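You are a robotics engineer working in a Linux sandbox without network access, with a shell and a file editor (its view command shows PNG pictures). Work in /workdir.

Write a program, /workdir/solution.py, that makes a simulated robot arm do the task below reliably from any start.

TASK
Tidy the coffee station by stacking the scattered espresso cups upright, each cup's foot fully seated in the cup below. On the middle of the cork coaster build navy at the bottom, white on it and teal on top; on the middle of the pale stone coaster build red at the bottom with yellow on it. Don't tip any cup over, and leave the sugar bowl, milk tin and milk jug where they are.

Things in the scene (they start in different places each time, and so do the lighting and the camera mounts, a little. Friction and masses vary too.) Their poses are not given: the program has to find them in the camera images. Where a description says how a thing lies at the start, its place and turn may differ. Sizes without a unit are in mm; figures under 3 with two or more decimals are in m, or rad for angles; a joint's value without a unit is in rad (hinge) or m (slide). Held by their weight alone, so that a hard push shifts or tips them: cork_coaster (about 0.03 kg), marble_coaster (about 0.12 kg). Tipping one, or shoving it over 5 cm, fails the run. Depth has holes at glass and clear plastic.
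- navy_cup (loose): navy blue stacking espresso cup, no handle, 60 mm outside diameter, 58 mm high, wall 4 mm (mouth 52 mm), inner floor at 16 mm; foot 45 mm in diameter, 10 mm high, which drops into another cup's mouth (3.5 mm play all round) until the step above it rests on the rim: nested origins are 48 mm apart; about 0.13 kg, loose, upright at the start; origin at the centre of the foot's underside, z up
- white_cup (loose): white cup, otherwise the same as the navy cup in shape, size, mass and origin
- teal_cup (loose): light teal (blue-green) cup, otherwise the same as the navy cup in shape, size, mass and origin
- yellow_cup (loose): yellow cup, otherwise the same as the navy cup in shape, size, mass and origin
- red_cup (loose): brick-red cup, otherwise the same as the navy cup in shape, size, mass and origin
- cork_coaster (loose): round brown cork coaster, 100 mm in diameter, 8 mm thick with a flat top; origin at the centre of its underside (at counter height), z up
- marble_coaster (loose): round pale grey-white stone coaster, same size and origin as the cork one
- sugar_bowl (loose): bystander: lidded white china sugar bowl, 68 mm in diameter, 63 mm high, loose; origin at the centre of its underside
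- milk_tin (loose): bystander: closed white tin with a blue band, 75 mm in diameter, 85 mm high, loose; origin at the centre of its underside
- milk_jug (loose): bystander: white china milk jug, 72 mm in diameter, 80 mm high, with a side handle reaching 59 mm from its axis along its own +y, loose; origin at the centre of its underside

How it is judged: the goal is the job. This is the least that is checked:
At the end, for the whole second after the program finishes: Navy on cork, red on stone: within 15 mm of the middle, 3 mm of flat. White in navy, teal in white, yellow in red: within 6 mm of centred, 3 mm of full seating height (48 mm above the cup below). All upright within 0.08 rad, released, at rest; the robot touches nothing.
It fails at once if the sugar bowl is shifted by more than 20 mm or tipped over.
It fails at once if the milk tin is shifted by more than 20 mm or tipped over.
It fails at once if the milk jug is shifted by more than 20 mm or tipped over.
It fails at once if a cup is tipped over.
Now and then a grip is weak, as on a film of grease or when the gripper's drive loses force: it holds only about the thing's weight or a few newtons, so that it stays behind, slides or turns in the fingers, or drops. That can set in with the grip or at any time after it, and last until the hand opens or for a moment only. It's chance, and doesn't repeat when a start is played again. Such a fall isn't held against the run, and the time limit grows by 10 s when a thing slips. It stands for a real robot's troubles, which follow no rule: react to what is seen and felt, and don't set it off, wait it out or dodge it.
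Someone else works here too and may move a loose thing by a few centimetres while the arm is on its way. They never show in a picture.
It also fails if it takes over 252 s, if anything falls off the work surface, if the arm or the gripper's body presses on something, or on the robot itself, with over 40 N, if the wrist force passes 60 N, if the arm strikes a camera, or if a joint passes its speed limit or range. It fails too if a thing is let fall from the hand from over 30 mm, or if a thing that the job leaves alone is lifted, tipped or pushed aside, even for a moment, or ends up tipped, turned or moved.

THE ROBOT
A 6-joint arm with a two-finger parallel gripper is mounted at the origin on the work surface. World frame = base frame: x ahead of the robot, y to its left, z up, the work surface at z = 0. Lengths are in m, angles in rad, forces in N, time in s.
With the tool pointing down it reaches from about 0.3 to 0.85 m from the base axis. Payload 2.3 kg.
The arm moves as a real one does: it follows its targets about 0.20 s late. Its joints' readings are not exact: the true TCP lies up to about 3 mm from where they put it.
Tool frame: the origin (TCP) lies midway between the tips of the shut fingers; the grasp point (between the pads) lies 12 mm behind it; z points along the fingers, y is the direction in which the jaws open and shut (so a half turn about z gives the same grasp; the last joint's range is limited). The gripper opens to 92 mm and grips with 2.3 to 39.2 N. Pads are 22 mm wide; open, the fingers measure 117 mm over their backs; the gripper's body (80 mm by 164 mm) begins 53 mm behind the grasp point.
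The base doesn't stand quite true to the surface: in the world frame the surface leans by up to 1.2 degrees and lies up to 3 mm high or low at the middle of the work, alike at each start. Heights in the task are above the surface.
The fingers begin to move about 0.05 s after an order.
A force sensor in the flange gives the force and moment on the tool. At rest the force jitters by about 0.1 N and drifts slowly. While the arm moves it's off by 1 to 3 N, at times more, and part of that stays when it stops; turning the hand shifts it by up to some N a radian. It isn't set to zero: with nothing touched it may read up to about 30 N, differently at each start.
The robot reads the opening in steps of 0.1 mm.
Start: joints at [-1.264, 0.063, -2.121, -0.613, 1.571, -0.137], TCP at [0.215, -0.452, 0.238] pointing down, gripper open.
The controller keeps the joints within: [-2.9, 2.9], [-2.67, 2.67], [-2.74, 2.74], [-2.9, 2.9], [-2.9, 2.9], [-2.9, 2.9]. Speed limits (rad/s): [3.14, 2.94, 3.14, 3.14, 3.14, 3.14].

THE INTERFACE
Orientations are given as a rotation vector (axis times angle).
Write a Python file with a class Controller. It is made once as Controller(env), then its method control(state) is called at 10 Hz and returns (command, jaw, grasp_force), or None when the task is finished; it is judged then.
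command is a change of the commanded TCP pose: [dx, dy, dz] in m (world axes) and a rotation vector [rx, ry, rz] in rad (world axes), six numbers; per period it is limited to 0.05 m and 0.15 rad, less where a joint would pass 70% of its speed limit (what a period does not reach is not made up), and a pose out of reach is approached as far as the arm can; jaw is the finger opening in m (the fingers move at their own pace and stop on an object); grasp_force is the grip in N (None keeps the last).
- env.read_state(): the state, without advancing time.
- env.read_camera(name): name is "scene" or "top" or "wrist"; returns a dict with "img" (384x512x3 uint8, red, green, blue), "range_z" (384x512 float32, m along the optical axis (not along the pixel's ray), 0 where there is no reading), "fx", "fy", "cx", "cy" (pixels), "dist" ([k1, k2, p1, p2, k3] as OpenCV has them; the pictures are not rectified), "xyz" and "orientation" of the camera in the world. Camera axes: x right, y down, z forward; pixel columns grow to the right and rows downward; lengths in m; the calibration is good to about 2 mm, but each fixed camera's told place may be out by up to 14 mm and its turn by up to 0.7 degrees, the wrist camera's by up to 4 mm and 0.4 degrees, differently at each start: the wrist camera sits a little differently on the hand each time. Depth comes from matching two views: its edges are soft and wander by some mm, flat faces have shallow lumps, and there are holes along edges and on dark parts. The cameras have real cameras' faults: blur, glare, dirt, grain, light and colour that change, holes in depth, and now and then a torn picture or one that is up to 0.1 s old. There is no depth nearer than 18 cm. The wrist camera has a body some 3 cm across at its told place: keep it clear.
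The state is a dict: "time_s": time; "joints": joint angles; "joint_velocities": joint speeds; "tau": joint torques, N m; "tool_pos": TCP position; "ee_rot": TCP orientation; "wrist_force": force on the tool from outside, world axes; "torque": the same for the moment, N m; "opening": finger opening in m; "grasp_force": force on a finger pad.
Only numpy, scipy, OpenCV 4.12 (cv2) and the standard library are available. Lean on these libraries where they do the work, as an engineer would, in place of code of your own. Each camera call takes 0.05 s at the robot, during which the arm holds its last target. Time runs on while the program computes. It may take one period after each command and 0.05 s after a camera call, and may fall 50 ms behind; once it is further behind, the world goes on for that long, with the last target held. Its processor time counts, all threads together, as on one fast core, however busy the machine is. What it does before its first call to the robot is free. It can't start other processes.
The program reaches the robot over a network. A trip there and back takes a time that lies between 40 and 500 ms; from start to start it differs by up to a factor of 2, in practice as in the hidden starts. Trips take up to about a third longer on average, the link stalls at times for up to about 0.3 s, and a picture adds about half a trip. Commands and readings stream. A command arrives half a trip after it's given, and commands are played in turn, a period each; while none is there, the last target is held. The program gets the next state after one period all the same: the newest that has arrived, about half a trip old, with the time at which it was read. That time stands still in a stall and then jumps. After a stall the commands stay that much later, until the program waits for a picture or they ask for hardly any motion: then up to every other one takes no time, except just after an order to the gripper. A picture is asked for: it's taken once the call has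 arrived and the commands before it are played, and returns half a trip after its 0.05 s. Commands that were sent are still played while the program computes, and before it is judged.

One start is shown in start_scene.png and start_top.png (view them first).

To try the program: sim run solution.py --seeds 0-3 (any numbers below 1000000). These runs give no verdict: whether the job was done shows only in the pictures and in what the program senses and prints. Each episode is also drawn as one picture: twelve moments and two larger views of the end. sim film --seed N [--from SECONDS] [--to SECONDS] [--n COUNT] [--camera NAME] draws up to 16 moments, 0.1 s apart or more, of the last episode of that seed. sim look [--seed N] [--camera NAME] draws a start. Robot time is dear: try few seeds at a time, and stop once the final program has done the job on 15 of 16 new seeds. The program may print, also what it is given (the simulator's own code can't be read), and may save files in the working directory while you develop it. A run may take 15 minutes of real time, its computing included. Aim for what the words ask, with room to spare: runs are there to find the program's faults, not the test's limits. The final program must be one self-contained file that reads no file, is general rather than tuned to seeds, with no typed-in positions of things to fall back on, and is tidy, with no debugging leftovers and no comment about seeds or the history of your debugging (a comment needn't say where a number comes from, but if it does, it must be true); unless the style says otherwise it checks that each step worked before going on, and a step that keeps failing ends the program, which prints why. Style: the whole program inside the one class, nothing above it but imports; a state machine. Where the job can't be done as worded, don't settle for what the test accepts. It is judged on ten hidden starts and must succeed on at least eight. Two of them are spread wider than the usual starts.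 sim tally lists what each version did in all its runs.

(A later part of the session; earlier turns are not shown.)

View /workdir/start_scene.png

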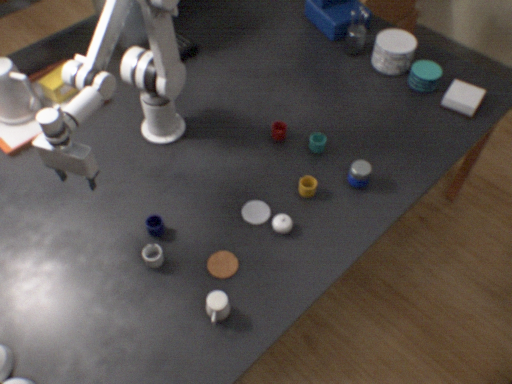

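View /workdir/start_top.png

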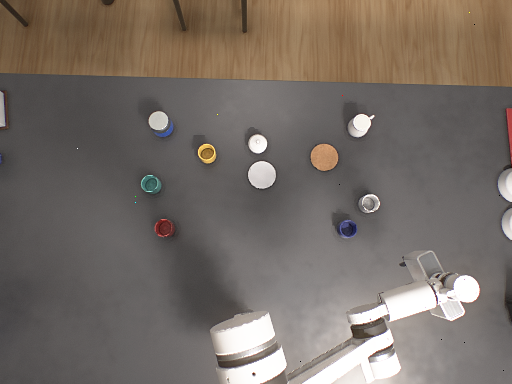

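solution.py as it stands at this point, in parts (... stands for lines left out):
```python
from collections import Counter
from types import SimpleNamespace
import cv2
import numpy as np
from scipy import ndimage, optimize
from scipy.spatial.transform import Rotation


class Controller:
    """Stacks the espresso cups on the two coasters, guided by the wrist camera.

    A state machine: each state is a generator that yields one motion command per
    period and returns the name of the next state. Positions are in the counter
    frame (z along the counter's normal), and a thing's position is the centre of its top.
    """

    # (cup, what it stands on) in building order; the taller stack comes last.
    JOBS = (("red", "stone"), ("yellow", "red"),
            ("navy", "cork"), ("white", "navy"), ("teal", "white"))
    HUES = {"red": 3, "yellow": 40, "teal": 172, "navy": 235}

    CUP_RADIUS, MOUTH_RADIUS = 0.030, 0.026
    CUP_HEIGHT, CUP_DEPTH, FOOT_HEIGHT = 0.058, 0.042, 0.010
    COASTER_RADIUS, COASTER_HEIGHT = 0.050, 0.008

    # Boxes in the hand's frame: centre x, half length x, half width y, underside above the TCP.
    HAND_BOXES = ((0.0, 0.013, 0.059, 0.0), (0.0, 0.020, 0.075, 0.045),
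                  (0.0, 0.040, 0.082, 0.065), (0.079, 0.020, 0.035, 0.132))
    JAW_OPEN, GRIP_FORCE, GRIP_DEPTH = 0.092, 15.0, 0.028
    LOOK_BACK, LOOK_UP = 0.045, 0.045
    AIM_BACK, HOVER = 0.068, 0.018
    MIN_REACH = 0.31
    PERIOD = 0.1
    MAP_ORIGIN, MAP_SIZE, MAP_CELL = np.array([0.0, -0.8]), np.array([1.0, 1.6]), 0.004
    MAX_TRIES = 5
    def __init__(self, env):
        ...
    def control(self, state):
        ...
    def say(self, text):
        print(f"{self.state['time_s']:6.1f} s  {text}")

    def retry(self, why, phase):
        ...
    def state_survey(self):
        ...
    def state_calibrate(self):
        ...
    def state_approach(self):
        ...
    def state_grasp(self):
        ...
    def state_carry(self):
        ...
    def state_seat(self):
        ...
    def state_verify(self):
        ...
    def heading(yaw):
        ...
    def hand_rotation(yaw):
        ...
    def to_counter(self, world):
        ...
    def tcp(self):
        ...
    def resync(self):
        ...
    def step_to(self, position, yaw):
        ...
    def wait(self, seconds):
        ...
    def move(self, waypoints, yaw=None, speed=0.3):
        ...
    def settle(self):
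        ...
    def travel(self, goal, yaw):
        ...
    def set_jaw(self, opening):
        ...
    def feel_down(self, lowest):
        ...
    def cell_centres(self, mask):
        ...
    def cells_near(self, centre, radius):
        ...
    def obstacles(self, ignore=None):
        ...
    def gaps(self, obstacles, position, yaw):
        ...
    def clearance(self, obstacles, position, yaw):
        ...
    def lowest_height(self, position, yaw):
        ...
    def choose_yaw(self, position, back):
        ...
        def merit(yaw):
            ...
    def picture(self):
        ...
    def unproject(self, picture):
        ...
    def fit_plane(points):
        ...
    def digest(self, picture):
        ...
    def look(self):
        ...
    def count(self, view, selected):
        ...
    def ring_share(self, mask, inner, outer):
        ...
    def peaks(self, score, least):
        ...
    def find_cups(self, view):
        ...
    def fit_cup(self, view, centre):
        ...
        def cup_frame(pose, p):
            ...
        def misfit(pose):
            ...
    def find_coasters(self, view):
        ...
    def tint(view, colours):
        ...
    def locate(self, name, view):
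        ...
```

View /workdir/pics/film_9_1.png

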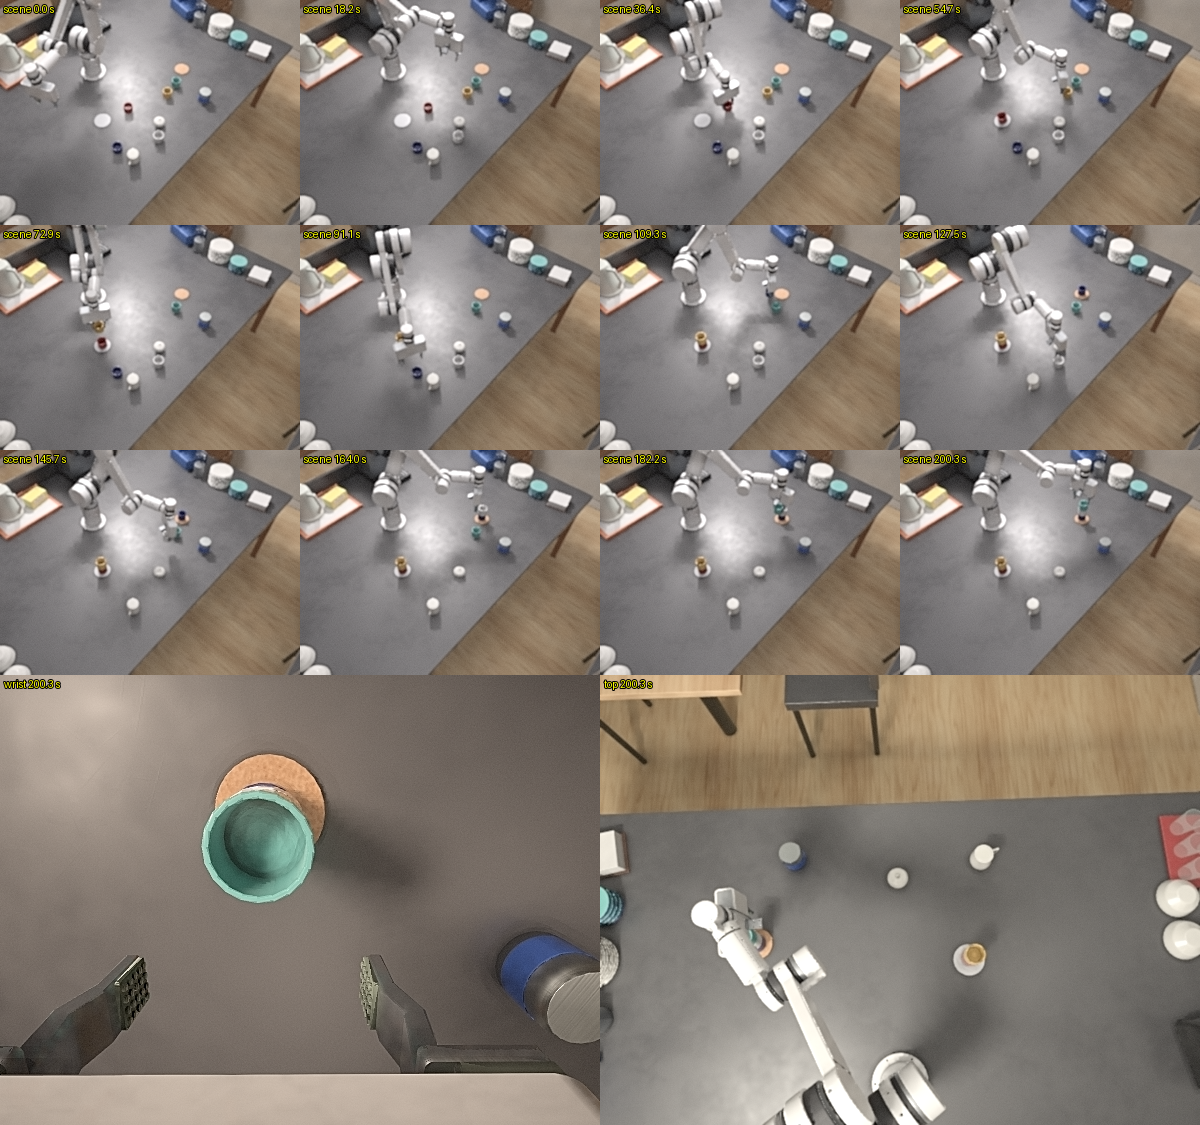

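```bash
cd /workdir; cat > dev/v4.py <<'E'
import sys,pickle,numpy as np,cv2
from scipy.optimize import least_squares
pics,log=pickle.load(open(f'data/r_7701.pkl','rb'))
log+= [(s,) for s,_ in pickle.load(open('data/s_26009.pkl','rb'))[1]]
P=np.array([l[0]['tool_pos'] for l in log]);q=np.array([l[0]['joints'] for l in log])
r=np.hypot(P[:,0],P[:,1]);z=P[:,2]
m=q[:,2]<-1.8
f=lambda x:np.hypot(r[m]-x[0],z[m]-x[1])-np.polyval(x[2:],q[m,2])
s=least_squares(f,[0,0,0,.2,1]);print(s.x,abs(s.fun).max(),[np.polyval(s.x[2:],a) for a in(-2.74,-2.7,-2.65)])
print(q.min(0),q.max(0))
ims=[p['p']['img'][...,::-1] for p in pics if p['phase'] in('grasp','carry','seat')]
ims=[i[60:,90:400] for i in ims]
cv2.imwrite('pics/d.png',np.vstack([np.hstack(ims[i:i+5]) for i in range(0,25,5)]))
E
python3 dev/v4.py
```

View /workdir/pics/d.png

```text
[ 0.22195923  0.05919879 -0.03008744  0.15984486  0.80629428] 0.0045578099733041 [np.float64(0.14243487339123806), np.float64(0.15537569556519193), np.float64(0.17141632978549715)]
[-1.2640078  -0.84240043 -2.74018205 -1.73689314  1.55447011 -1.72607983] [ 0.72828173  1.05306291 -0.63302017 -0.00580429  1.57169028  1.41631267]
```

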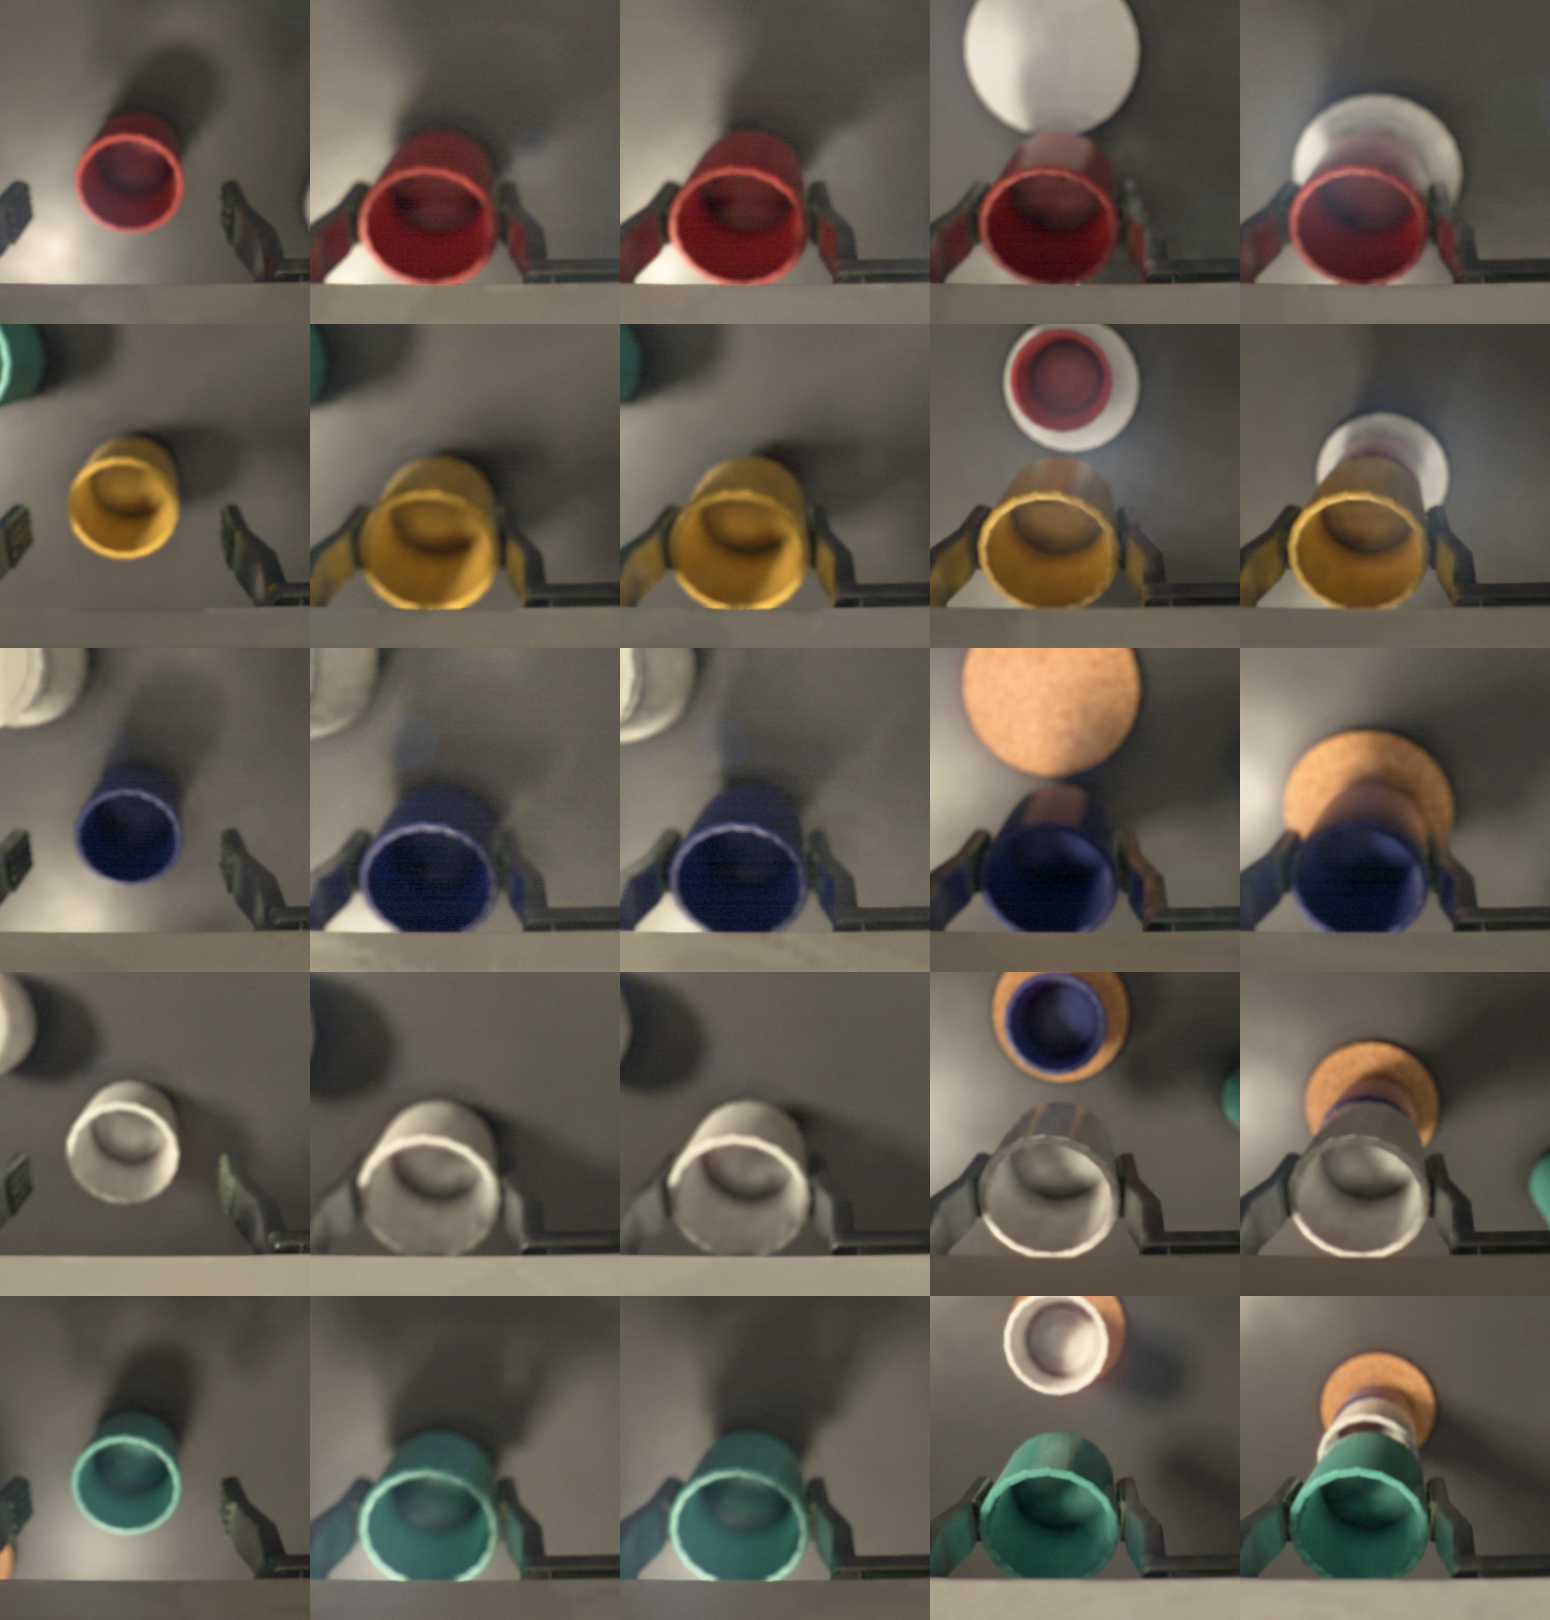

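```bash
cd /workdir; cp solution.py dev/v1.py; cat > solution.py <<'E'
from collections import Counter
from types import SimpleNamespace

import cv2
import numpy as np
from scipy import ndimage, optimize
from scipy.spatial.transform import Rotation


class Controller:
    """Stacks the espresso cups on the two coasters, guided by the wrist camera.

    A state machine. Each state_* method is a generator that yields one motion command
    per period and returns the name of the next state:

        survey -> calibrate -> approach -> grasp -> carry -> seat -> inspect -> approach ... -> end

    A cup that shifts in the fingers is put down (park) and one that is lost is looked
    for (search); both are then picked up again. A step that keeps failing ends the run.

    Positions are in the counter frame, whose z is the counter's normal. The position
    of a cup or coaster is the centre of its top.
    """

    # Cups from the bottom up. The taller stack is built last, so it is never in the way.
    STACKS = {"stone": ("red", "yellow"), "cork": ("navy", "white", "teal")}
    HUES = {"red": 0, "yellow": 42, "teal": 172, "navy": 235}

    CUP_RADIUS, MOUTH_RADIUS = 0.030, 0.026
    CUP_HEIGHT, CUP_DEPTH, FOOT_HEIGHT = 0.058, 0.042, 0.010
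    NEST_PITCH = CUP_HEIGHT - FOOT_HEIGHT
    COASTER_HEIGHT = 0.008

    # Fingers, their slides, body and camera as boxes in the hand's frame:
    # centre in x, half size in x, half size in y, height of the underside above the TCP.
    HAND_BOXES = ((0.0, 0.013, 0.055, 0.0), (0.0, 0.020, 0.072, 0.045),
                  (0.0, 0.040, 0.082, 0.065), (0.079, 0.020, 0.035, 0.132))
    # The elbow's limit keeps the TCP out of this circle (distance from the base axis, height, radius).
    ELBOW_ZONE = (0.222, 0.059, 0.154)
    NEAR_REACH, FAR_REACH = 0.385, 0.83

    JAW_OPEN, GRIP_FORCE = 0.084, 18.0
    GRIP_DEPTH = 0.027                  # fingertips below the rim
    LOOK_BACK, LOOK_UP = 0.045, 0.048   # hand behind and above a cup, so that it shows in depth
    AIM_BACK = 0.068                    # hand behind the support, so that the held cup doesn't hide it
    CARRY_HEIGHT = 0.075                # lowest TCP height under way: the fingers clear a standing cup
    SIDE_MARGIN, TOP_MARGIN = 0.045, 0.016
    CONTACT_FORCE = 3.0

    PERIOD, RAMP, TURN_RATE = 0.1, 0.5, 1.3
    MAP_ORIGIN, MAP_SHAPE, MAP_CELL = np.array([0.0, -0.8]), (250, 400), 0.004
    MAX_TRIES = 5
    UP = np.array([0.0, 0.0, 1.0])

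    def __init__(self, env):
        self.env = env
        self.state = None
        self.phase, self.steps = "survey", None
        self.tries = Counter()
        self.target_pos = self.target_rot = self.yaw = None
        self.jaw = self.JAW_OPEN
        self.lean, self.origin = Rotation.identity(), np.zeros(3)
        self.camera_shift = None
        self.rays = None
        self.grid = self.MAP_ORIGIN + (np.dstack(np.indices(self.MAP_SHAPE)) + 0.5) * self.MAP_CELL
        self.heights = np.zeros(self.MAP_SHAPE)
        self.things = {}
        self.unconfirmed = list(self.STACKS)
        self.cup = self.support = None
        self.holding = False
        self.start_stack()

    def control(self, state):
        self.state = state
        if self.target_pos is None:
            self.adopt_pose()
        while self.phase != "end":
            if self.steps is None:
                self.steps = getattr(self, "state_" + self.phase)()
            try:
                return next(self.steps), self.jaw, self.GRIP_FORCE
            except StopIteration as finished:
                self.phase, self.steps = finished.value, None
        return None

    def say(self, text):
        print(f"{self.state['time_s']:6.1f} s  {text}")

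    def retry(self, why, phase):
        """Counts a failure of the current step and names the state that deals with it."""
        self.say(why)
        self.tries[self.cup, self.phase] += 1
        if self.tries[self.cup, self.phase] < self.MAX_TRIES:
            return phase
        self.say(f"giving up: '{self.phase}' keeps failing for the {self.cup} cup ({why})")
        return "abort"

    def start_stack(self):
        self.support = self.unconfirmed[0]
        self.cup = self.STACKS[self.support][0]

    # ------------------------------------------------------------------ states

    def state_survey(self):
        """Sweeps the camera over the work area to find the counter's plane and everything on it."""
        yield from self.move([np.r_[self.target()[:2], max(self.target()[2], 0.23)]])
        pictures = []
        for azimuth in np.linspace(-0.85, 0.85, 6) * (1 if self.target()[1] < 0 else -1):
            yield from self.move([0.56 * self.heading(azimuth) + 0.42 * self.UP], azimuth + np.pi / 2, speed=0.4)
            pictures.append(self.picture())
        slope_x, slope_y, level = np.median([self.fit_plane(self.unproject(p)[0]) for p in pictures], axis=0)
        self.lean = Rotation.align_vectors([[-slope_x, -slope_y, 1]], [self.UP])[0]
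        self.origin = level * self.UP
        found = [thing for view in map(self.digest, pictures)
                 for thing in self.find_cups(view) + self.find_coasters(view)]
        self.things.update({thing.name: thing.top for thing in sorted(found, key=lambda t: t.quality)})
        if self.camera_shift is not None:
            if self.cup not in {thing.name for thing in found}:
                return self.retry(f"the {self.cup} cup is not standing anywhere in sight", "survey")
            return "inspect"
        missing = {name for coaster, cups in self.STACKS.items() for name in (coaster, *cups)} - set(self.things)
        if missing:
            return self.retry(f"not found: {', '.join(sorted(missing))}", "survey")
        return "calibrate"

    def state_calibrate(self):
        """Looks at one cup before and after a half turn of the hand, which shows how far off the camera sits."""
        top = self.things[self.cup]
        seen = []
        for turn in (np.pi / 2, -np.pi / 2):
            yield from self.travel(top + 0.12 * self.UP, self.azimuth(top) + turn)
            seen.append(self.locate(self.cup, self.look()))
            if seen[-1] is None:
                return self.retry(f"{self.cup} cup not seen for calibration", "survey")
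        shift = self.hand_rotation(self.yaw).inv().apply(seen[0].top - seen[1].top) * [0.5, 0.5, 0]
        if np.linalg.norm(shift) > 0.008 or np.linalg.norm(seen[0].top - top) > 0.02:
            return self.retry(f"{self.cup} cup moved during calibration", "calibrate")
        self.camera_shift = shift
        return "approach"

    def state_approach(self):
        """Measures the cup from close by."""
        expected = self.things[self.cup]
        yaw = self.choose_yaw(expected - self.GRIP_DEPTH * self.UP, self.LOOK_BACK)
        yield from self.travel(self.viewpoint(expected, yaw), yaw)
        cup = self.locate(self.cup, self.look())
        if cup is None:
            return self.retry(f"{self.cup} cup not where it was", "search")
        if np.linalg.norm(cup.top - expected) > 0.015:
            return self.retry(f"{self.cup} cup has moved", "approach")
        return "grasp"

    def state_grasp(self):
        """Lowers the fingers around the cup, grips it and checks that it comes along."""
        top = self.things[self.cup]
        grip = top - self.GRIP_DEPTH * self.UP
        if self.clearance(self.obstacles(ignore=top), grip, self.yaw) < 0.002:
            return self.retry(f"no room for the hand at the {self.cup} cup", "approach")
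        yield from self.move([np.r_[top[:2], self.target()[2]], top + 0.012 * self.UP], speed=0.15)
        if not self.cup_is_at(self.look(), top):
            return self.retry(f"{self.cup} cup moved at the last moment", "approach")
        yield from self.move([grip], speed=0.07)
        yield from self.set_jaw(0.0)
        if abs(self.state["opening"] - 2 * self.CUP_RADIUS) > 0.004:
            yield from self.release()
            return self.retry(f"missed the {self.cup} cup", "search")
        self.holding = True
        self.heights[self.cells_near(top, 0.038)] = 0
        yield from self.move([grip + 0.012 * self.UP], speed=0.05)
        if not self.grip_is_good(self.picture()):
            yield from self.move([grip + 0.001 * self.UP], speed=0.03)
            yield from self.release()
            return self.retry(f"{self.cup} cup slipped on lifting", "approach")
        return "carry" if self.support else "park"

    def state_carry(self):
        """Brings the cup next to its support and measures both."""
        expected = self.things[self.support]
        touch = expected + (self.CUP_HEIGHT - self.GRIP_DEPTH) * self.UP
        yaw = self.choose_yaw(touch, self.AIM_BACK)
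        yield from self.travel(touch - self.AIM_BACK * self.heading(yaw) + self.TOP_MARGIN * self.UP, yaw)
        if self.dropped():
            return self.retry(f"{self.cup} cup dropped on the way", "search")
        picture = self.picture()
        support = self.locate(self.support, self.digest(picture))
        if not self.grip_is_good(picture):
            return self.retry(f"{self.cup} cup shifted in the fingers", "park")
        if support is None:
            yield from self.travel(self.viewpoint(expected, yaw) + 0.12 * self.UP, yaw)
            seen = self.locate(self.support, self.look())
            return self.retry(f"{self.support} support not where it was", "carry" if seen else "park")
        if np.linalg.norm(support.top - expected) > 0.015:
            return self.retry(f"{self.support} support has moved", "carry")
        if support.height < self.COASTER_HEIGHT + self.CUP_HEIGHT - 0.003 and self.support not in self.STACKS:
            return self.retry(f"{self.support} cup is off its coaster", "park")
        return "seat"

    def state_seat(self):
        """Lowers the cup, feeling that the foot passes the rim freely and then comes to rest."""
        touch = self.things[self.support] + (self.CUP_HEIGHT - self.GRIP_DEPTH) * self.UP
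        hover = touch + 0.004 * self.UP
        yield from self.move([np.r_[touch[:2], self.target()[2]], hover], speed=0.12)
        if self.dropped():
            return self.retry(f"{self.cup} cup dropped above its place", "search")
        unloaded = yield from self.vertical_force()
        seated = touch
        if self.support not in self.STACKS:
            seated = touch - self.FOOT_HEIGHT * self.UP
            if (yield from self.press(touch - 0.0015 * self.UP, unloaded)):
                yield from self.move([hover], speed=0.03)
                again = "park" if self.tries[self.cup, self.phase] else "carry"
                return self.retry(f"{self.cup} cup's foot met the rim", again)
        for depth in (0.001, 0.002, 0.003):
            if (yield from self.press(seated - depth * self.UP, unloaded)):
                yield from self.release()
                return "inspect"
        yield from self.move([hover], speed=0.03)
        return self.retry(f"{self.cup} cup found no seat", "carry")

    def state_inspect(self):
        """Looks at the stack in hand and decides from what it sees which cup goes where next."""
        coaster_name = self.unconfirmed[0]
        order = self.STACKS[coaster_name]
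        centre = self.things[coaster_name]
        summit = np.r_[centre[:2], self.heights[self.cells_near(centre, 0.04)].max(initial=self.CUP_HEIGHT)]
        near = np.linalg.norm(self.target()[:2] - centre[:2]) < 0.02
        yaw = self.yaw if near else self.azimuth(centre)
        yield from self.travel(self.viewpoint(summit, yaw), yaw)
        view = self.look()
        self.locate(coaster_name, view)
        centre = self.things[coaster_name]
        cups = [cup for cup in self.find_cups(view) if np.linalg.norm(cup.top[:2] - centre[:2]) < 0.075]
        self.things.update({cup.name: cup.top for cup in cups})
        cups = [cup for cup in cups if cup.name == order[0] or np.linalg.norm(cup.top[:2] - centre[:2]) < 0.065]
        if not cups:
            if self.heights[self.cells_near(centre, 0.035)].max() > 0.03:
                return self.retry(f"can't make out what is on the {coaster_name} coaster", "inspect")
            self.start_stack()
            return "approach"
        cup = max(cups, key=lambda c: c.height)
        layers = (cup.height - self.COASTER_HEIGHT - self.CUP_HEIGHT) / self.NEST_PITCH
        layer = round(layers)
        offset = np.linalg.norm(cup.top[:2] - centre[:2])
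        belongs = layer < len(order) and cup.name == order[layer]
        flush = abs(layers - layer) * self.NEST_PITCH < 0.002 and cup.tilt < 0.05
        report = f"{cup.name} cup: rim at {cup.height * 1000:.1f} mm, {offset * 1000:.1f} mm off the middle, tilt {cup.tilt:.3f}"
        if not (belongs and flush and offset < 0.007 + 0.004 * layer):
            self.cup = cup.name
            redo = belongs and (layer == 0 or not flush)
            self.support = (coaster_name, *order)[layer] if redo else None
            return self.retry(report + " - not good", "approach")
        self.say(report)
        if layer + 1 < len(order):
            self.cup, self.support = order[layer + 1], cup.name
            return "approach"
        return self.finish_stack()

    def finish_stack(self):
        """Moves on to the next stack; once the last is built, the earlier ones get a second look."""
        done = self.unconfirmed.pop(0)
        if not self.unconfirmed:
            self.say("both stacks are built")
            return "end"
        following = self.unconfirmed[0]
        if self.heights[self.cells_near(self.things[following], 0.04)].max() > 0.03:
            return "inspect"
        self.unconfirmed.append(done)
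        self.start_stack()
        return "approach"

    def state_park(self):
        """Sets the held cup down on the nearest free spot."""
        yield from self.put_down()
        return "search"

    def state_search(self):
        """Looks from higher up for a cup that is no longer in the hand, or not where it was."""
        if self.holding:
            self.holding = False
            yield from self.move([self.target() + 0.05 * self.UP], speed=0.15)
            self.jaw = self.JAW_OPEN
        spot = np.r_[self.things[self.cup][:2], 0.2]
        yield from self.move([np.r_[self.target()[:2], max(self.target()[2], spot[2])]])
        yield from self.travel(self.viewpoint(spot, self.yaw), self.yaw)
        cup = self.locate(self.cup, self.look())
        if cup is None:
            return self.retry(f"{self.cup} cup not found nearby", "survey")
        stacked = cup.height > self.CUP_HEIGHT + 0.004
        return "inspect" if stacked or self.support is None else "approach"

    def state_abort(self):
        """Leaves the hand empty and clear of everything."""
        if self.holding and not self.dropped():
            yield from self.put_down()
        yield from self.move([np.r_[self.target()[:2], 0.25]], speed=0.15)
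        return "end"

    # ------------------------------------------------------------------ hand

    def set_jaw(self, opening):
        """Orders the jaws and waits until they have moved and come to rest."""
        self.jaw = opening
        first, readings = self.state["opening"], []
        for _ in range(25):
            yield np.zeros(6)
            now, width = self.state["time_s"], self.state["opening"]
            earlier = [w for t, w in readings if t < now - 0.08]
            if earlier and abs(width - earlier[-1]) < 0.0005 and abs(width - first) > 0.003:
                return
            readings.append((now, width))

    def release(self):
        """Opens the hand and enters the cup where it now stands."""
        top = self.target() + self.GRIP_DEPTH * self.UP
        yield from self.set_jaw(self.JAW_OPEN)
        if self.holding:
            self.things[self.cup] = top
            self.heights[self.cells_near(top, self.CUP_RADIUS)] = top[2]
        self.holding = False

    def dropped(self):
        """Whether the jaws have lost the cup. Until then its position follows the hand."""
        if not self.holding:
            return False
        if self.state["opening"] < 2 * self.CUP_RADIUS - 0.012:
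            return True
        self.things[self.cup] = self.tcp() + self.GRIP_DEPTH * self.UP
        return False

    def vertical_force(self):
        readings = []
        for _ in range(3):
            readings.append(self.state["wrist_force"][2])
            yield np.zeros(6)
        return np.mean(readings)

    def press(self, position, unloaded):
        """Moves down to a position and tells whether the hand is pushed back there."""
        yield from self.move([position], speed=0.015)
        force = (yield from self.vertical_force()) - unloaded
        self.say(f"   press {force:.1f}")
        return force > self.CONTACT_FORCE

    def put_down(self):
        """Takes the held cup, which may hang low or askew, to a free spot and lowers it by feel."""
        taken = self.heights > 0.015
        for coaster in self.STACKS:
            taken |= self.cells_near(self.things[coaster], 0.05)
        room = ndimage.distance_transform_edt(~taken) * self.MAP_CELL
        reach = np.linalg.norm(self.grid, axis=2)
        cost = np.linalg.norm(self.grid - self.target()[:2], axis=2) + 10 * np.maximum(0.085 - room, 0)
        cost[(reach < self.NEAR_REACH + 0.015) | (reach > self.FAR_REACH - 0.08)] = np.inf
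        rest = np.r_[self.grid[np.unravel_index(cost.argmin(), cost.shape)], self.CUP_HEIGHT - self.GRIP_DEPTH]
        yaw = self.choose_yaw(rest, 0.0, preferred=self.yaw)
        yield from self.travel(np.r_[rest[:2], self.CARRY_HEIGHT], yaw)
        if not self.dropped():
            sag = max(-self.held_offset(self.picture())[2], 0)
            position = rest + (sag + 0.012) * self.UP
            yield from self.move([position], speed=0.1)
            unloaded = yield from self.vertical_force()
            while position[2] > rest[2] - 0.003 and self.state["wrist_force"][2] < unloaded + self.CONTACT_FORCE:
                position = position - 0.0005 * self.UP
                yield self.step_to(position, yaw)
        if not self.dropped():
            yield from self.release()

    # ------------------------------------------------------------------ motion

    @staticmethod
    def heading(yaw):
        return np.array([np.cos(yaw), np.sin(yaw), 0.0])

    @staticmethod
    def azimuth(position):
        return np.arctan2(position[1], position[0])

    @staticmethod
    def hand_rotation(yaw):
        return Rotation.from_euler("xz", [np.pi, yaw])

    def viewpoint(self, top, yaw):
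        return top - self.LOOK_BACK * self.heading(yaw) + self.LOOK_UP * self.UP

    def to_counter(self, world):
        return (world - self.origin) @ self.lean.as_matrix()

    def tcp(self):
        return self.to_counter(self.state["tool_pos"])

    def target(self):
        return self.to_counter(self.target_pos)

    def adopt_pose(self):
        """Takes the arm's measured pose as its target."""
        self.target_pos = np.array(self.state["tool_pos"])
        self.target_rot = Rotation.from_rotvec(self.state["ee_rot"])
        around = self.azimuth(self.target_pos)
        self.yaw = around + self.azimuth(Rotation.from_euler("z", -around).apply(self.target_rot.apply([1, 0, 0])))

    def step_to(self, position, yaw):
        """The command that puts the arm's target at this pose."""
        world = self.lean.apply(position) + self.origin
        rotation = self.lean * self.hand_rotation(yaw)
        command = np.r_[world - self.target_pos, (rotation * self.target_rot.inv()).as_rotvec()]
        self.target_pos, self.target_rot, self.yaw = world, rotation, yaw
        return command

    def move(self, waypoints, yaw=None, speed=0.3):
        """Follows a path smoothly and waits for the arm. A yaw is for the end, or one per waypoint."""
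        path = np.vstack([self.target(), waypoints])
        lengths = np.linalg.norm(np.diff(path, axis=0), axis=1)
        if np.ndim(yaw) == 0:
            share = (np.cumsum(lengths) + 1e-9) / (lengths.sum() + 1e-9)
            yaw = self.yaw + share * (0 if yaw is None else yaw - self.yaw)
        yaws = np.r_[self.yaw, yaw]
        times = np.r_[0, np.cumsum(np.maximum(lengths / speed, abs(np.diff(yaws)) / self.TURN_RATE))]
        if times[-1] < 1e-3:
            return
        cruise = int(np.ceil(times[-1] / self.PERIOD))
        pace = np.convolve(np.ones(cruise), np.ones(min(round(self.RAMP / self.PERIOD), cruise + 1)))
        for time in times[-1] * np.cumsum(pace) / pace.sum():
            self.dropped()
            yield self.step_to([np.interp(time, times, axis) for axis in path.T], np.interp(time, times, yaws))
        yield from self.settle()

    def settle(self):
        """Waits until the arm has played all commands and stands still."""
        sent = self.state["time_s"]
        while True:
            yield np.zeros(6)
            self.dropped()
            waited = self.state["time_s"] - sent
            still = np.abs(self.state["joint_velocities"]).max() < 0.015
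            error = np.linalg.norm(self.state["tool_pos"] - self.target_pos)
            if still and error < 0.002 and waited > 0.55:
                return
            if waited > (2.0 if still else 4.0):
                self.say(f"the arm stopped {error * 1000:.1f} mm short of its target")
                self.adopt_pose()
                return

    def travel(self, goal, yaw):
        """Goes to a pose, raised as needed to clear everything. A held cup goes low and around things."""
        start = self.target()
        share = np.linspace(0, 1, 36)
        route = self.route(start[:2], goal[:2], share)
        yaws = self.yaw + share * (yaw - self.yaw)
        obstacles = self.obstacles()
        need = np.array([self.lowest_height(obstacles, xy, a) for xy, a in zip(route, yaws)])
        if not self.holding:
            need = np.maximum(need, start[2] + share * (goal[2] - start[2]))
        need[[0, -1]] = np.maximum(need[[0, -1]], [start[2], goal[2]])
        along = np.r_[0, np.cumsum(np.linalg.norm(np.diff(route, axis=0), axis=1))]
        height = (need - 0.8 * abs(along[:, None] - along)).max(axis=1)
        path = np.vstack([np.c_[route, height], np.r_[route[-1], need[-1]]])
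        yield from self.move(path, np.r_[yaws, yaw], speed=0.2 if self.holding else 0.32)

    def route(self, start, goal, share):
        """The arc between two places that best keeps within reach and, with a cup, away from other things."""
        room = ndimage.distance_transform_edt(self.heights < 0.015) * self.MAP_CELL
        across = np.array([start[1] - goal[1], goal[0] - start[0]])
        line = start + share[:, None] * (goal - start)

        def cost(arc):
            reach = np.linalg.norm(arc, axis=1)
            penalty = 200 * (np.maximum(self.NEAR_REACH - reach, 0) + np.maximum(reach - self.FAR_REACH + 0.04, 0))
            if self.holding:
                cells = (arc - self.MAP_ORIGIN) / self.MAP_CELL
                penalty += 150 * np.maximum(0.08 - ndimage.map_coordinates(room, cells.T, order=1, mode="nearest"), 0)
            return np.linalg.norm(np.diff(arc, axis=0), axis=1).sum() * (1 + penalty.mean())

        bulge = 4 * (share * (1 - share))[:, None] * across
        return min((line + bend * bulge for bend in np.linspace(-0.5, 0.5, 21)), key=cost)

    # ------------------------------------------------------------------ clearance

    def cells_near(self, centre, radius):
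        return np.linalg.norm(self.grid - centre[:2], axis=2) < radius

    def obstacles(self, ignore=None):
        """Tops of the map's occupied cells, optionally without the cup at one place."""
        mask = self.heights > 0.015
        if ignore is not None:
            mask &= ~self.cells_near(ignore, 0.040)
        return np.c_[self.grid[mask], self.heights[mask]]

    def gaps(self, obstacles, position, yaw):
        """For each part of the hand and a held cup: level distance to every obstacle, height above the TCP."""
        along, sideways = self.heading(yaw)[:2], self.heading(yaw + np.pi / 2)[:2]
        x, y = np.array([along, sideways]) @ (obstacles[:, :2] - position[:2]).T
        for centre, half_x, half_y, underside in self.HAND_BOXES:
            yield np.hypot(np.maximum(abs(x - centre) - half_x, 0), np.maximum(abs(y) - half_y, 0)), underside
        if self.holding:
            yield np.maximum(np.hypot(x, y) - self.CUP_RADIUS, 0), self.GRIP_DEPTH - self.CUP_HEIGHT

    def clearance(self, obstacles, position, yaw):
        return min(np.hypot(gap, np.maximum(position[2] + underside - obstacles[:, 2], 0)).min(initial=1)
                   for gap, underside in self.gaps(obstacles, position, yaw))

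    def lowest_height(self, obstacles, xy, yaw):
        """The lowest TCP height at a place that is within reach and clears all that is near."""
        distance, level, radius = self.ELBOW_ZONE
        elbow = level + np.sqrt(max(radius ** 2 - (np.hypot(*xy) - distance) ** 2, 0))
        things = max((obstacles[gap < self.SIDE_MARGIN, 2] - underside).max(initial=0)
                     for gap, underside in self.gaps(obstacles, xy, yaw))
        return max(things + self.TOP_MARGIN, elbow, self.CARRY_HEIGHT)

    def choose_yaw(self, position, back, preferred=None):
        """The hand's yaw with most room at a position and at the viewpoint behind it."""
        obstacles = self.obstacles(ignore=position)
        around = self.azimuth(position)

        def merit(yaw):
            behind = position - back * self.heading(yaw)
            reach = np.hypot(*behind[:2])
            return (4 * min(self.clearance(obstacles, position, yaw), 0.035)
                    + min(self.clearance(obstacles, behind, yaw), 0.035)
                    - 0.4 * max(self.NEAR_REACH - reach, 0) - 2 * max(reach - self.FAR_REACH + 0.02, 0)
                    - 0.004 * abs(yaw - (around if preferred is None else preferred)))

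        return max(around + np.linspace(-1.9, 1.9, 39), key=merit)

    # ------------------------------------------------------------------ vision

    def picture(self):
        picture = dict(self.env.read_camera("wrist"))
        if self.camera_shift is not None:
            picture["xyz"] = picture["xyz"] + Rotation.from_rotvec(self.state["ee_rot"]).apply(self.camera_shift)
        picture["K"] = np.array([[picture["fx"], 0, picture["cx"]], [0, picture["fy"], picture["cy"]], [0, 0, 1]])
        return picture

    def look(self):
        return self.digest(self.picture())

    def unproject(self, picture):
        """World positions and colours of the pixels that have depth."""
        depth = picture["range_z"]
        if self.rays is None:
            pixels = np.dstack(np.indices(depth.shape)[::-1]).astype(float).reshape(-1, 1, 2)
            flat = cv2.undistortPoints(pixels, picture["K"], picture["dist"]).reshape(*depth.shape, 2)
            self.rays = np.dstack([flat, np.ones(depth.shape)])
        valid = depth > 0
        points = self.rays[valid] * depth[valid, None]
        return Rotation.from_rotvec(picture["orientation"]).apply(points) + picture["xyz"], picture["img"][valid]

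    @staticmethod
    def fit_plane(points):
        """The counter as z = a x + b y + c."""
        points = points[abs(points[:, 2]) < 0.03][::8]
        if len(points) < 100:
            return np.zeros(3)
        design = np.c_[points[:, :2], np.ones(len(points))]
        plane = np.array([0, 0, np.median(points[:, 2])])
        for band in (0.005, 0.004, 0.003, 0.003):
            near = abs(points[:, 2] - design @ plane) < band
            plane = np.linalg.lstsq(design[near], points[near, 2], rcond=None)[0]
        return plane

    def digest(self, picture):
        """Turns a picture into points with their heights above the counter, and enters them in the map."""
        points, colours = self.unproject(picture)
        points = self.to_counter(points)
        plane = self.fit_plane(points)
        points[:, 2] -= points[:, :2] @ plane[:2] + plane[2]
        cells = np.floor((points[:, :2] - self.MAP_ORIGIN) / self.MAP_CELL).astype(int)
        keep = ((cells >= 0) & (cells < self.MAP_SHAPE)).all(axis=1) & (points[:, 2] > -0.01)
        points, colours = points[keep], colours[keep].astype(float)
        view = SimpleNamespace(points=points, colours=colours, plane=plane, eye=self.to_counter(picture["xyz"]),
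                               cells=np.ravel_multi_index(cells[keep].T, self.MAP_SHAPE),
                               grey=np.median(colours[abs(points[:, 2]) < 0.003][::8], axis=0))
        tops = np.zeros(self.heights.size)
        np.maximum.at(tops, view.cells, points[:, 2])
        tall = self.count(view, points[:, 2] > 0.015) >= 3
        self.heights[self.count(view, points[:, 2] < 0.015) >= 3] = 0
        self.heights[tall] = tops.reshape(self.MAP_SHAPE)[tall]
        return view

    def count(self, view, selected):
        return np.bincount(view.cells[selected], minlength=self.heights.size).reshape(self.MAP_SHAPE)

    def ring_mean(self, values, inner, outer):
        """For every cell of the map, the mean of the values on a ring around it."""
        reach = int(outer / self.MAP_CELL) + 1
        radius = np.hypot(*np.mgrid[-reach:reach + 1, -reach:reach + 1]) * self.MAP_CELL
        ring = ((radius >= inner) & (radius <= outer)).astype(np.float32)
        return cv2.filter2D(values.astype(np.float32), -1, ring / ring.sum(), borderType=cv2.BORDER_CONSTANT)

    def peaks(self, score, least):
        best = (score > least) & (score == ndimage.maximum_filter(score, 15))
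        return zip(self.grid[best], score[best])

    def locate(self, name, view):
        """Finds a cup or coaster in a view and remembers its position."""
        found = self.find_coasters(view) if name in self.STACKS else self.find_cups(view)
        thing = max((t for t in found if t.name == name), key=lambda t: t.quality, default=None)
        if thing is not None:
            self.things[name] = thing.top
        return thing

    def find_cups(self, view):
        """Upright cups, loose or on top of a stack: hollow rings at one of the possible rim heights."""
        cups = []
        z = view.points[:, 2]
        for rim in self.CUP_HEIGHT + self.COASTER_HEIGHT / 2 + self.NEST_PITCH * np.arange(3):
            wall = self.count(view, (z > rim - 0.028) & (z < rim + 0.017)) >= 2
            score = self.ring_mean(wall, 0.025, 0.031) - self.ring_mean(wall, 0, 0.019)
            cups += [self.fit_cup(view, centre) for centre, _ in self.peaks(score, 0.3)]
        return [cup for cup in cups if cup is not None]

    def cup_misfit(self, pose, points, eye):
        """Distances of points from the visible surface of a cup at pose (rim centre, tilt about x and y)."""
        untilt = Rotation.from_rotvec([pose[3], pose[4], 0]).as_matrix()
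        local, eye = (points - pose[:3]) @ untilt, (eye - pose[:3]) @ untilt
        radius, height = np.hypot(local[:, 0], local[:, 1]), local[:, 2]
        outside = local[:, :2] @ eye[:2] > radius ** 2
        to_wall = np.hypot(radius - np.where(outside, self.CUP_RADIUS, self.MOUTH_RADIUS), np.maximum(height, 0))
        to_rim = np.hypot(height, radius - np.clip(radius, self.MOUTH_RADIUS, self.CUP_RADIUS))
        to_floor = np.hypot(height + self.CUP_DEPTH, np.maximum(radius - self.MOUTH_RADIUS, 0))
        return np.minimum(np.minimum(to_wall, to_rim), to_floor)

    def fit_cup(self, view, centre):
        """Fits the cup's shape to the points around a centre; None if they aren't a cup."""
        near = np.flatnonzero(np.linalg.norm(view.points[:, :2] - centre, axis=1) < 0.037)
        rim = np.percentile(view.points[near, 2], 97)
        near = near[view.points[near, 2] > rim - self.CUP_DEPTH - 0.004]
        near = near[::len(near) // 2500 + 1]
        points = view.points[near]
        fit = optimize.least_squares(self.cup_misfit, [*centre, rim, 0, 0], args=(points, view.eye), loss="soft_l1",
                                     f_scale=0.001, x_scale=[1, 1, 1, 30, 30], max_nfev=25)
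        top, on_cup = fit.x[:3], fit.fun < 0.0025
        wall = on_cup & (points[:, 2] > top[2] - 0.025)
        sectors = np.histogram(self.azimuth((points[wall] - top).T), 18, (-np.pi, np.pi))[0]
        coverage = np.mean(sectors >= 2)
        if on_cup.mean() < 0.8 or coverage < 0.55 or top[2] < self.CUP_HEIGHT - 0.004:
            return None
        hue, saturation, brightness = self.tint(view, near[wall])
        name = min(self.HUES, key=lambda n: abs((self.HUES[n] - hue + 180) % 360 - 180))
        if saturation < (0.32 if brightness > 1.3 and name != "teal" else 0.17):
            name = "white"
        return SimpleNamespace(name=name, top=top + view.plane @ [*top[:2], 1] * self.UP, height=top[2],
                               tilt=np.hypot(*fit.x[3:]), quality=coverage * on_cup.mean(), hsv=(hue, saturation, brightness))

    def cup_is_at(self, view, top):
        """Whether the part of a cup that shows from right above it fits where it was measured."""
        pose = np.r_[top - view.plane @ [*top[:2], 1] * self.UP, 0, 0]
        distance = np.linalg.norm(view.points[:, :2] - top[:2], axis=1)
        near = (distance < 0.018) | ((distance < 0.042) & (view.points[:, 2] > pose[2] - self.CUP_DEPTH))
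        share = np.mean(self.cup_misfit(pose, view.points[near], view.eye) < 0.005)
        self.say(f"   at {near.sum()} {share:.2f}")
        return near.sum() < 100 or share > 0.75

    def find_coasters(self, view):
        """Discs of the coasters' height with bare counter around them."""
        z = view.points[:, 2]
        on_top = abs(z - self.COASTER_HEIGHT) < 0.0035
        evidence = np.sign(self.count(view, on_top) - self.count(view, abs(z) < 0.0035))
        score = self.ring_mean(evidence, 0.034, 0.049) - self.ring_mean(evidence, 0.051, 0.062)
        coasters = []
        for centre, quality in self.peaks(score, 0.8):
            distance = np.linalg.norm(view.points[:, :2] - centre, axis=1)
            face = on_top & (distance < 0.046)
            if face.sum() < 100:
                continue
            centre = self.refine_disc(view.points[(abs(distance - 0.05) < 0.008) & (z < 0.012)], centre)
            hue, saturation, brightness = self.tint(view, face)
            coasters.append(SimpleNamespace(name="cork" if saturation > 0.2 and hue < 90 else "stone",
                                            top=np.r_[centre, view.plane @ [*centre, 1] + self.COASTER_HEIGHT],
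                                            height=self.COASTER_HEIGHT, quality=quality, hsv=(hue, saturation, brightness)))
        return coasters

    def refine_disc(self, points, centre):
        """Fits the coaster's step to the points along its edge."""
        def misfit(shift):
            inside = 0.05 - np.linalg.norm(points[:, :2] - centre - shift, axis=1)
            return points[:, 2] - self.COASTER_HEIGHT * (1 + np.tanh(inside / 0.0015)) / 2

        return centre + optimize.least_squares(misfit, [0, 0], bounds=(-0.006, 0.006), x_scale=0.001, gtol=None, max_nfev=12).x

    @staticmethod
    def tint(view, selected):
        """Hue in degrees, saturation and brightness, taking the counter's grey as neutral and as 1."""
        balanced = np.median(view.colours[selected], axis=0) / view.grey
        return cv2.cvtColor(np.float32([[balanced]]), cv2.COLOR_RGB2HSV)[0, 0]

    def held_offset(self, picture):
        """How the held cup's rim lies from where it was gripped: forward, sideways, up, and pitch.

        It is too near for depth, so the rim's two circles are matched to the edges in the colour image.
        """
        image = cv2.GaussianBlur(np.log(picture["img"].astype(np.float32) + 20), (0, 0), 1.0)
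        slope_v, slope_u = np.gradient(image, axis=(0, 1))
        tensor = [(a * b).sum(axis=2) for a, b in ((slope_u, slope_u), (slope_u, slope_v), (slope_v, slope_v))]
        angles = np.linspace(-2.3, 2.3, 40)
        radii = np.array([[self.CUP_RADIUS], [self.MOUTH_RADIUS]])
        x, y = radii * np.cos(angles), radii * np.sin(angles)
        hand = Rotation.from_rotvec(self.state["ee_rot"])
        to_camera = Rotation.from_rotvec(picture["orientation"]).inv()
        rotation, translation = (to_camera * hand).as_rotvec(), to_camera.apply(self.state["tool_pos"] - picture["xyz"])

        def edge_strength(offsets):
            forward, sideways, up, pitch = np.atleast_2d(offsets).T[:, :, None, None]
            rim = np.stack([forward + x * np.cos(pitch), sideways + y, x * np.sin(pitch) - self.GRIP_DEPTH - up], -1)
            flat = rim.reshape(-1, 3) @ Rotation.from_rotvec(rotation).as_matrix().T + translation
            flat = flat[:, :2] / flat[:, 2:]
            square = (flat ** 2).sum(axis=1, keepdims=True)
            flat *= 1 + picture["dist"][0] * square + picture["dist"][1] * square ** 2
            u, v = (flat * np.diag(picture["K"])[:2] + picture["K"][:2, 2]).T.reshape(2, *rim.shape[:3])
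            normal_u, normal_v = np.gradient(v, axis=2), -np.gradient(u, axis=2)
            uu, uv, vv = (ndimage.map_coordinates(part, [v, u], order=1) for part in tensor)
            across = (uu * normal_u ** 2 + 2 * uv * normal_u * normal_v + vv * normal_v ** 2) / (normal_u ** 2 + normal_v ** 2)
            return (np.maximum(across, 0) ** 0.25).mean(axis=(1, 2))

        trials = np.mgrid[-0.008:0.008:9j, 0:1, -0.024:0.008:17j, -0.4:0.4:9j].reshape(4, -1).T
        scale = np.array([0.001, 0.001, 0.001, 0.04])
        starts = [np.zeros(4), *trials[np.argsort(edge_strength(trials))[-2:]]]
        fits = [optimize.minimize(lambda o: -edge_strength(o * scale)[0], start / scale, method="Nelder-Mead",
                                  options={"initial_simplex": start / scale + np.vstack([np.zeros(4), np.eye(4)]),
                                           "xatol": 0.15, "fatol": 1e-3}) for start in starts]
        self.dbg = [(f.x * scale * 1e3, round(-f.fun, 3)) for f in fits], edge_strength(np.zeros(4)), np.median(edge_strength(trials))
        return min(fits, key=lambda fit: fit.fun).x * scale

    def grip_is_good(self, picture):
        if self.dropped():
            return False
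        forward, _, up, pitch = self.held_offset(picture)
        self.say(f"   held {self.dbg}")
        return abs(up) < 0.004 and abs(forward) < 0.003 and abs(pitch) < 0.1
E
cat > dev/t2.py <<'E'
import sys;sys.path.insert(0,'.')
import pickle,glob,numpy as np,time
np.set_printoptions(precision=1, suppress=True, linewidth=200)
from solution import Controller
pics,log=pickle.load(open(f'data/r_7701.pkl','rb'))
for p in pics:
    if p['grip'] is None: continue
    C=Controller(None);C.GRIP_DEPTH=p['grip']['depth'];C.state=p['st']
    t=time.time();o=C.held_offset(p['p']);print(p['job'],p['phase'],round(time.time()-t,2),C.dbg[0],'%.3f %.3f'%(C.dbg[1][0],C.dbg[2]))
E
python3 dev/t2.py | sed 's/np.float..//g;s/array//g'
```

```text
0 grasp 0.2 [(([ -1.6,  -0.7,  -3. , -29. ]), (0.372)), (([ -1.6,  -0.7,  -3. , -31.1]), (0.372)), (([ -0.1,   0.2,  -0.4, -71.7]), (0.368))] 0.350 0.236
0 grasp 0.19 [(([ -1.1,  -0.4,  -1.9, -40.7]), (0.392)), (([ -0.8,  -0.3,  -1.5, -48.6]), (0.392)), (([ -1.1,  -0.4,  -1.9, -39.8]), (0.392))] 0.367 0.243
0 carry 0.16 [(([-1.5, -0.3, -2.6,  6.9]), (0.368)), (([-1.5, -0.3, -2.5,  6. ]), (0.368)), (([-1.5, -0.3, -2.6,  6.9]), (0.368))] 0.350 0.235
0 seat 0.16 [(([-1.6, -0.5, -2.7, -8.2]), (0.328)), (([ -1.3,  -0.4,  -2.2, -16.5]), (0.328)), (([ -1.6,  -0.5,  -2.7, -11.3]), (0.328))] 0.310 0.212
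1 grasp 0.16 [(([-0.2,  0.3,  0.3, -5. ]), (0.28)), (([-0.8,  0.3, -0.5, 13.1]), (0.281)), (([-0.2,  0.3,  0.3, -5. ]), (0.28))] 0.276 0.199
1 grasp 0.14 [(([-0.8,  0.1, -0.6,  1.3]), (0.295)), (([-1.6, -0.2, -2. , 23.1]), (0.293)), (([-0.8,  0.1, -0.6,  1.3]), (0.295))] 0.289 0.202
1 carry 0.14 [(([ -0.8,  -0. ,  -0.3, -20. ]), (0.395)), (([-1.4, -0.4, -1.4, -3.5]), (0.392)), (([ -0.8,  -0. ,  -0.3, -19.3]), (0.395))] 0.357 0.218
1 seat 0.16 [(([ -1. ,  -0.2,  -0.6, -16.2]), (0.394)), (([ -1.1,  -0.2,  -0.9, -16.9]), (0.393)), (([ -0.5,   0. ,   0.2, -31.3]), (0.392))] 0.353 0.220
2 grasp 0.19 [(([ -4.3,  -1.1,  -5.2, 190.9]), (0.323)), (([ -5.7,  -0.6,  -3.2, -26.7]), (0.423)), (([ -5.9,  -0.7,  -3.6, -22.1]), (0.424))] 0.298 0.227
2 grasp 0.21 [(([ -3.9,  -0.5,  -4. , 162. ]), (0.342)), (([ -5.5,  -0.6,  -2.9, -16.5]), (0.437)), (([ -5.4,  -0.5,  -2.8, -19.1]), (0.437))] 0.304 0.238
2 carry 0.19 [(([ -3.1,   0.1,  -0.5, -39.1]), (0.287)), (([   3.8,    0.3,    6.4, -281.7]), (0.282)), (([ -3.1,   0.1,  -0.5, -36.9]), (0.287))] 0.253 0.210
2 seat 0.17 [(([ 0.9,  0.4,  1.6, 67.2]), (0.266)), (([ -2.3,   0.4,   0.4, -48.5]), (0.279)), (([ -3.2,   0.1,  -0.9, -23.1]), (0.279))] 0.255 0.217
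3 grasp 0.18 [(([  1.2,  -0.1,   0.4, -20.3]), (0.325)), (([  1.7,  -0.1,   1.4, -38.5]), (0.325)), (([ 0.7, -0.1, -0.5, -9.7]), (0.326))] 0.309 0.215
3 grasp 0.17 [(([  1.1,  -0.1,   0. , -30.7]), (0.343)), (([  1. ,  -0.1,  -0.1, -29.6]), (0.343)), (([ 0.3, -0.2, -1.2, -3.5]), (0.342))] 0.323 0.217
3 carry 0.18 [(([ 0.5, -0. , -0.8, 20.2]), (0.356)), (([ 0.4, -0.1, -1. , 20. ]), (0.356)), (([ 0.2, -0.1, -1.1, 26.6]), (0.355))] 0.312 0.204
3 seat 0.18 [(([ 0.8, -0. , -0.4,  4.8]), (0.352)), (([ 0.6, -0. , -0.8, 16.4]), (0.353)), (([ 0.1, -0.2, -1.5, 31.4]), (0.351))] 0.307 0.206
4 grasp 0.19 [(([-4.6, -0.6, -2.2, -6.2]), (0.401)), (([ -4.4,  -0.6,  -2.2, -29.3]), (0.402)), (([-5. , -0.8, -3.2, -5.2]), (0.405))] 0.280 0.215
4 grasp 0.25 [(([-5. , -0.8, -3.3, 17.4]), (0.419)), (([-4.9, -0.8, -3.1, 12.5]), (0.419)), (([-4.9, -0.7, -3.1, 12.4]), (0.419))] 0.282 0.219
4 carry 0.13 [(([ 0.6,  1.3, -0.6,  5.1]), (0.293)), (([ -3.4,  -0.4,  -1.7, -13.5]), (0.4)), (([ -3.7,  -0.6,  -2.3, -10.3]), (0.402))] 0.236 0.222
4 seat 0.16 [(([ 0.5,  1.2, -1. ,  1.7]), (0.305)), (([ -3.4,  -0.4,  -1.7, -11. ]), (0.415)), (([ -3.1,  -0.3,  -1.2, -22.5]), (0.415))] 0.247 0.232
```

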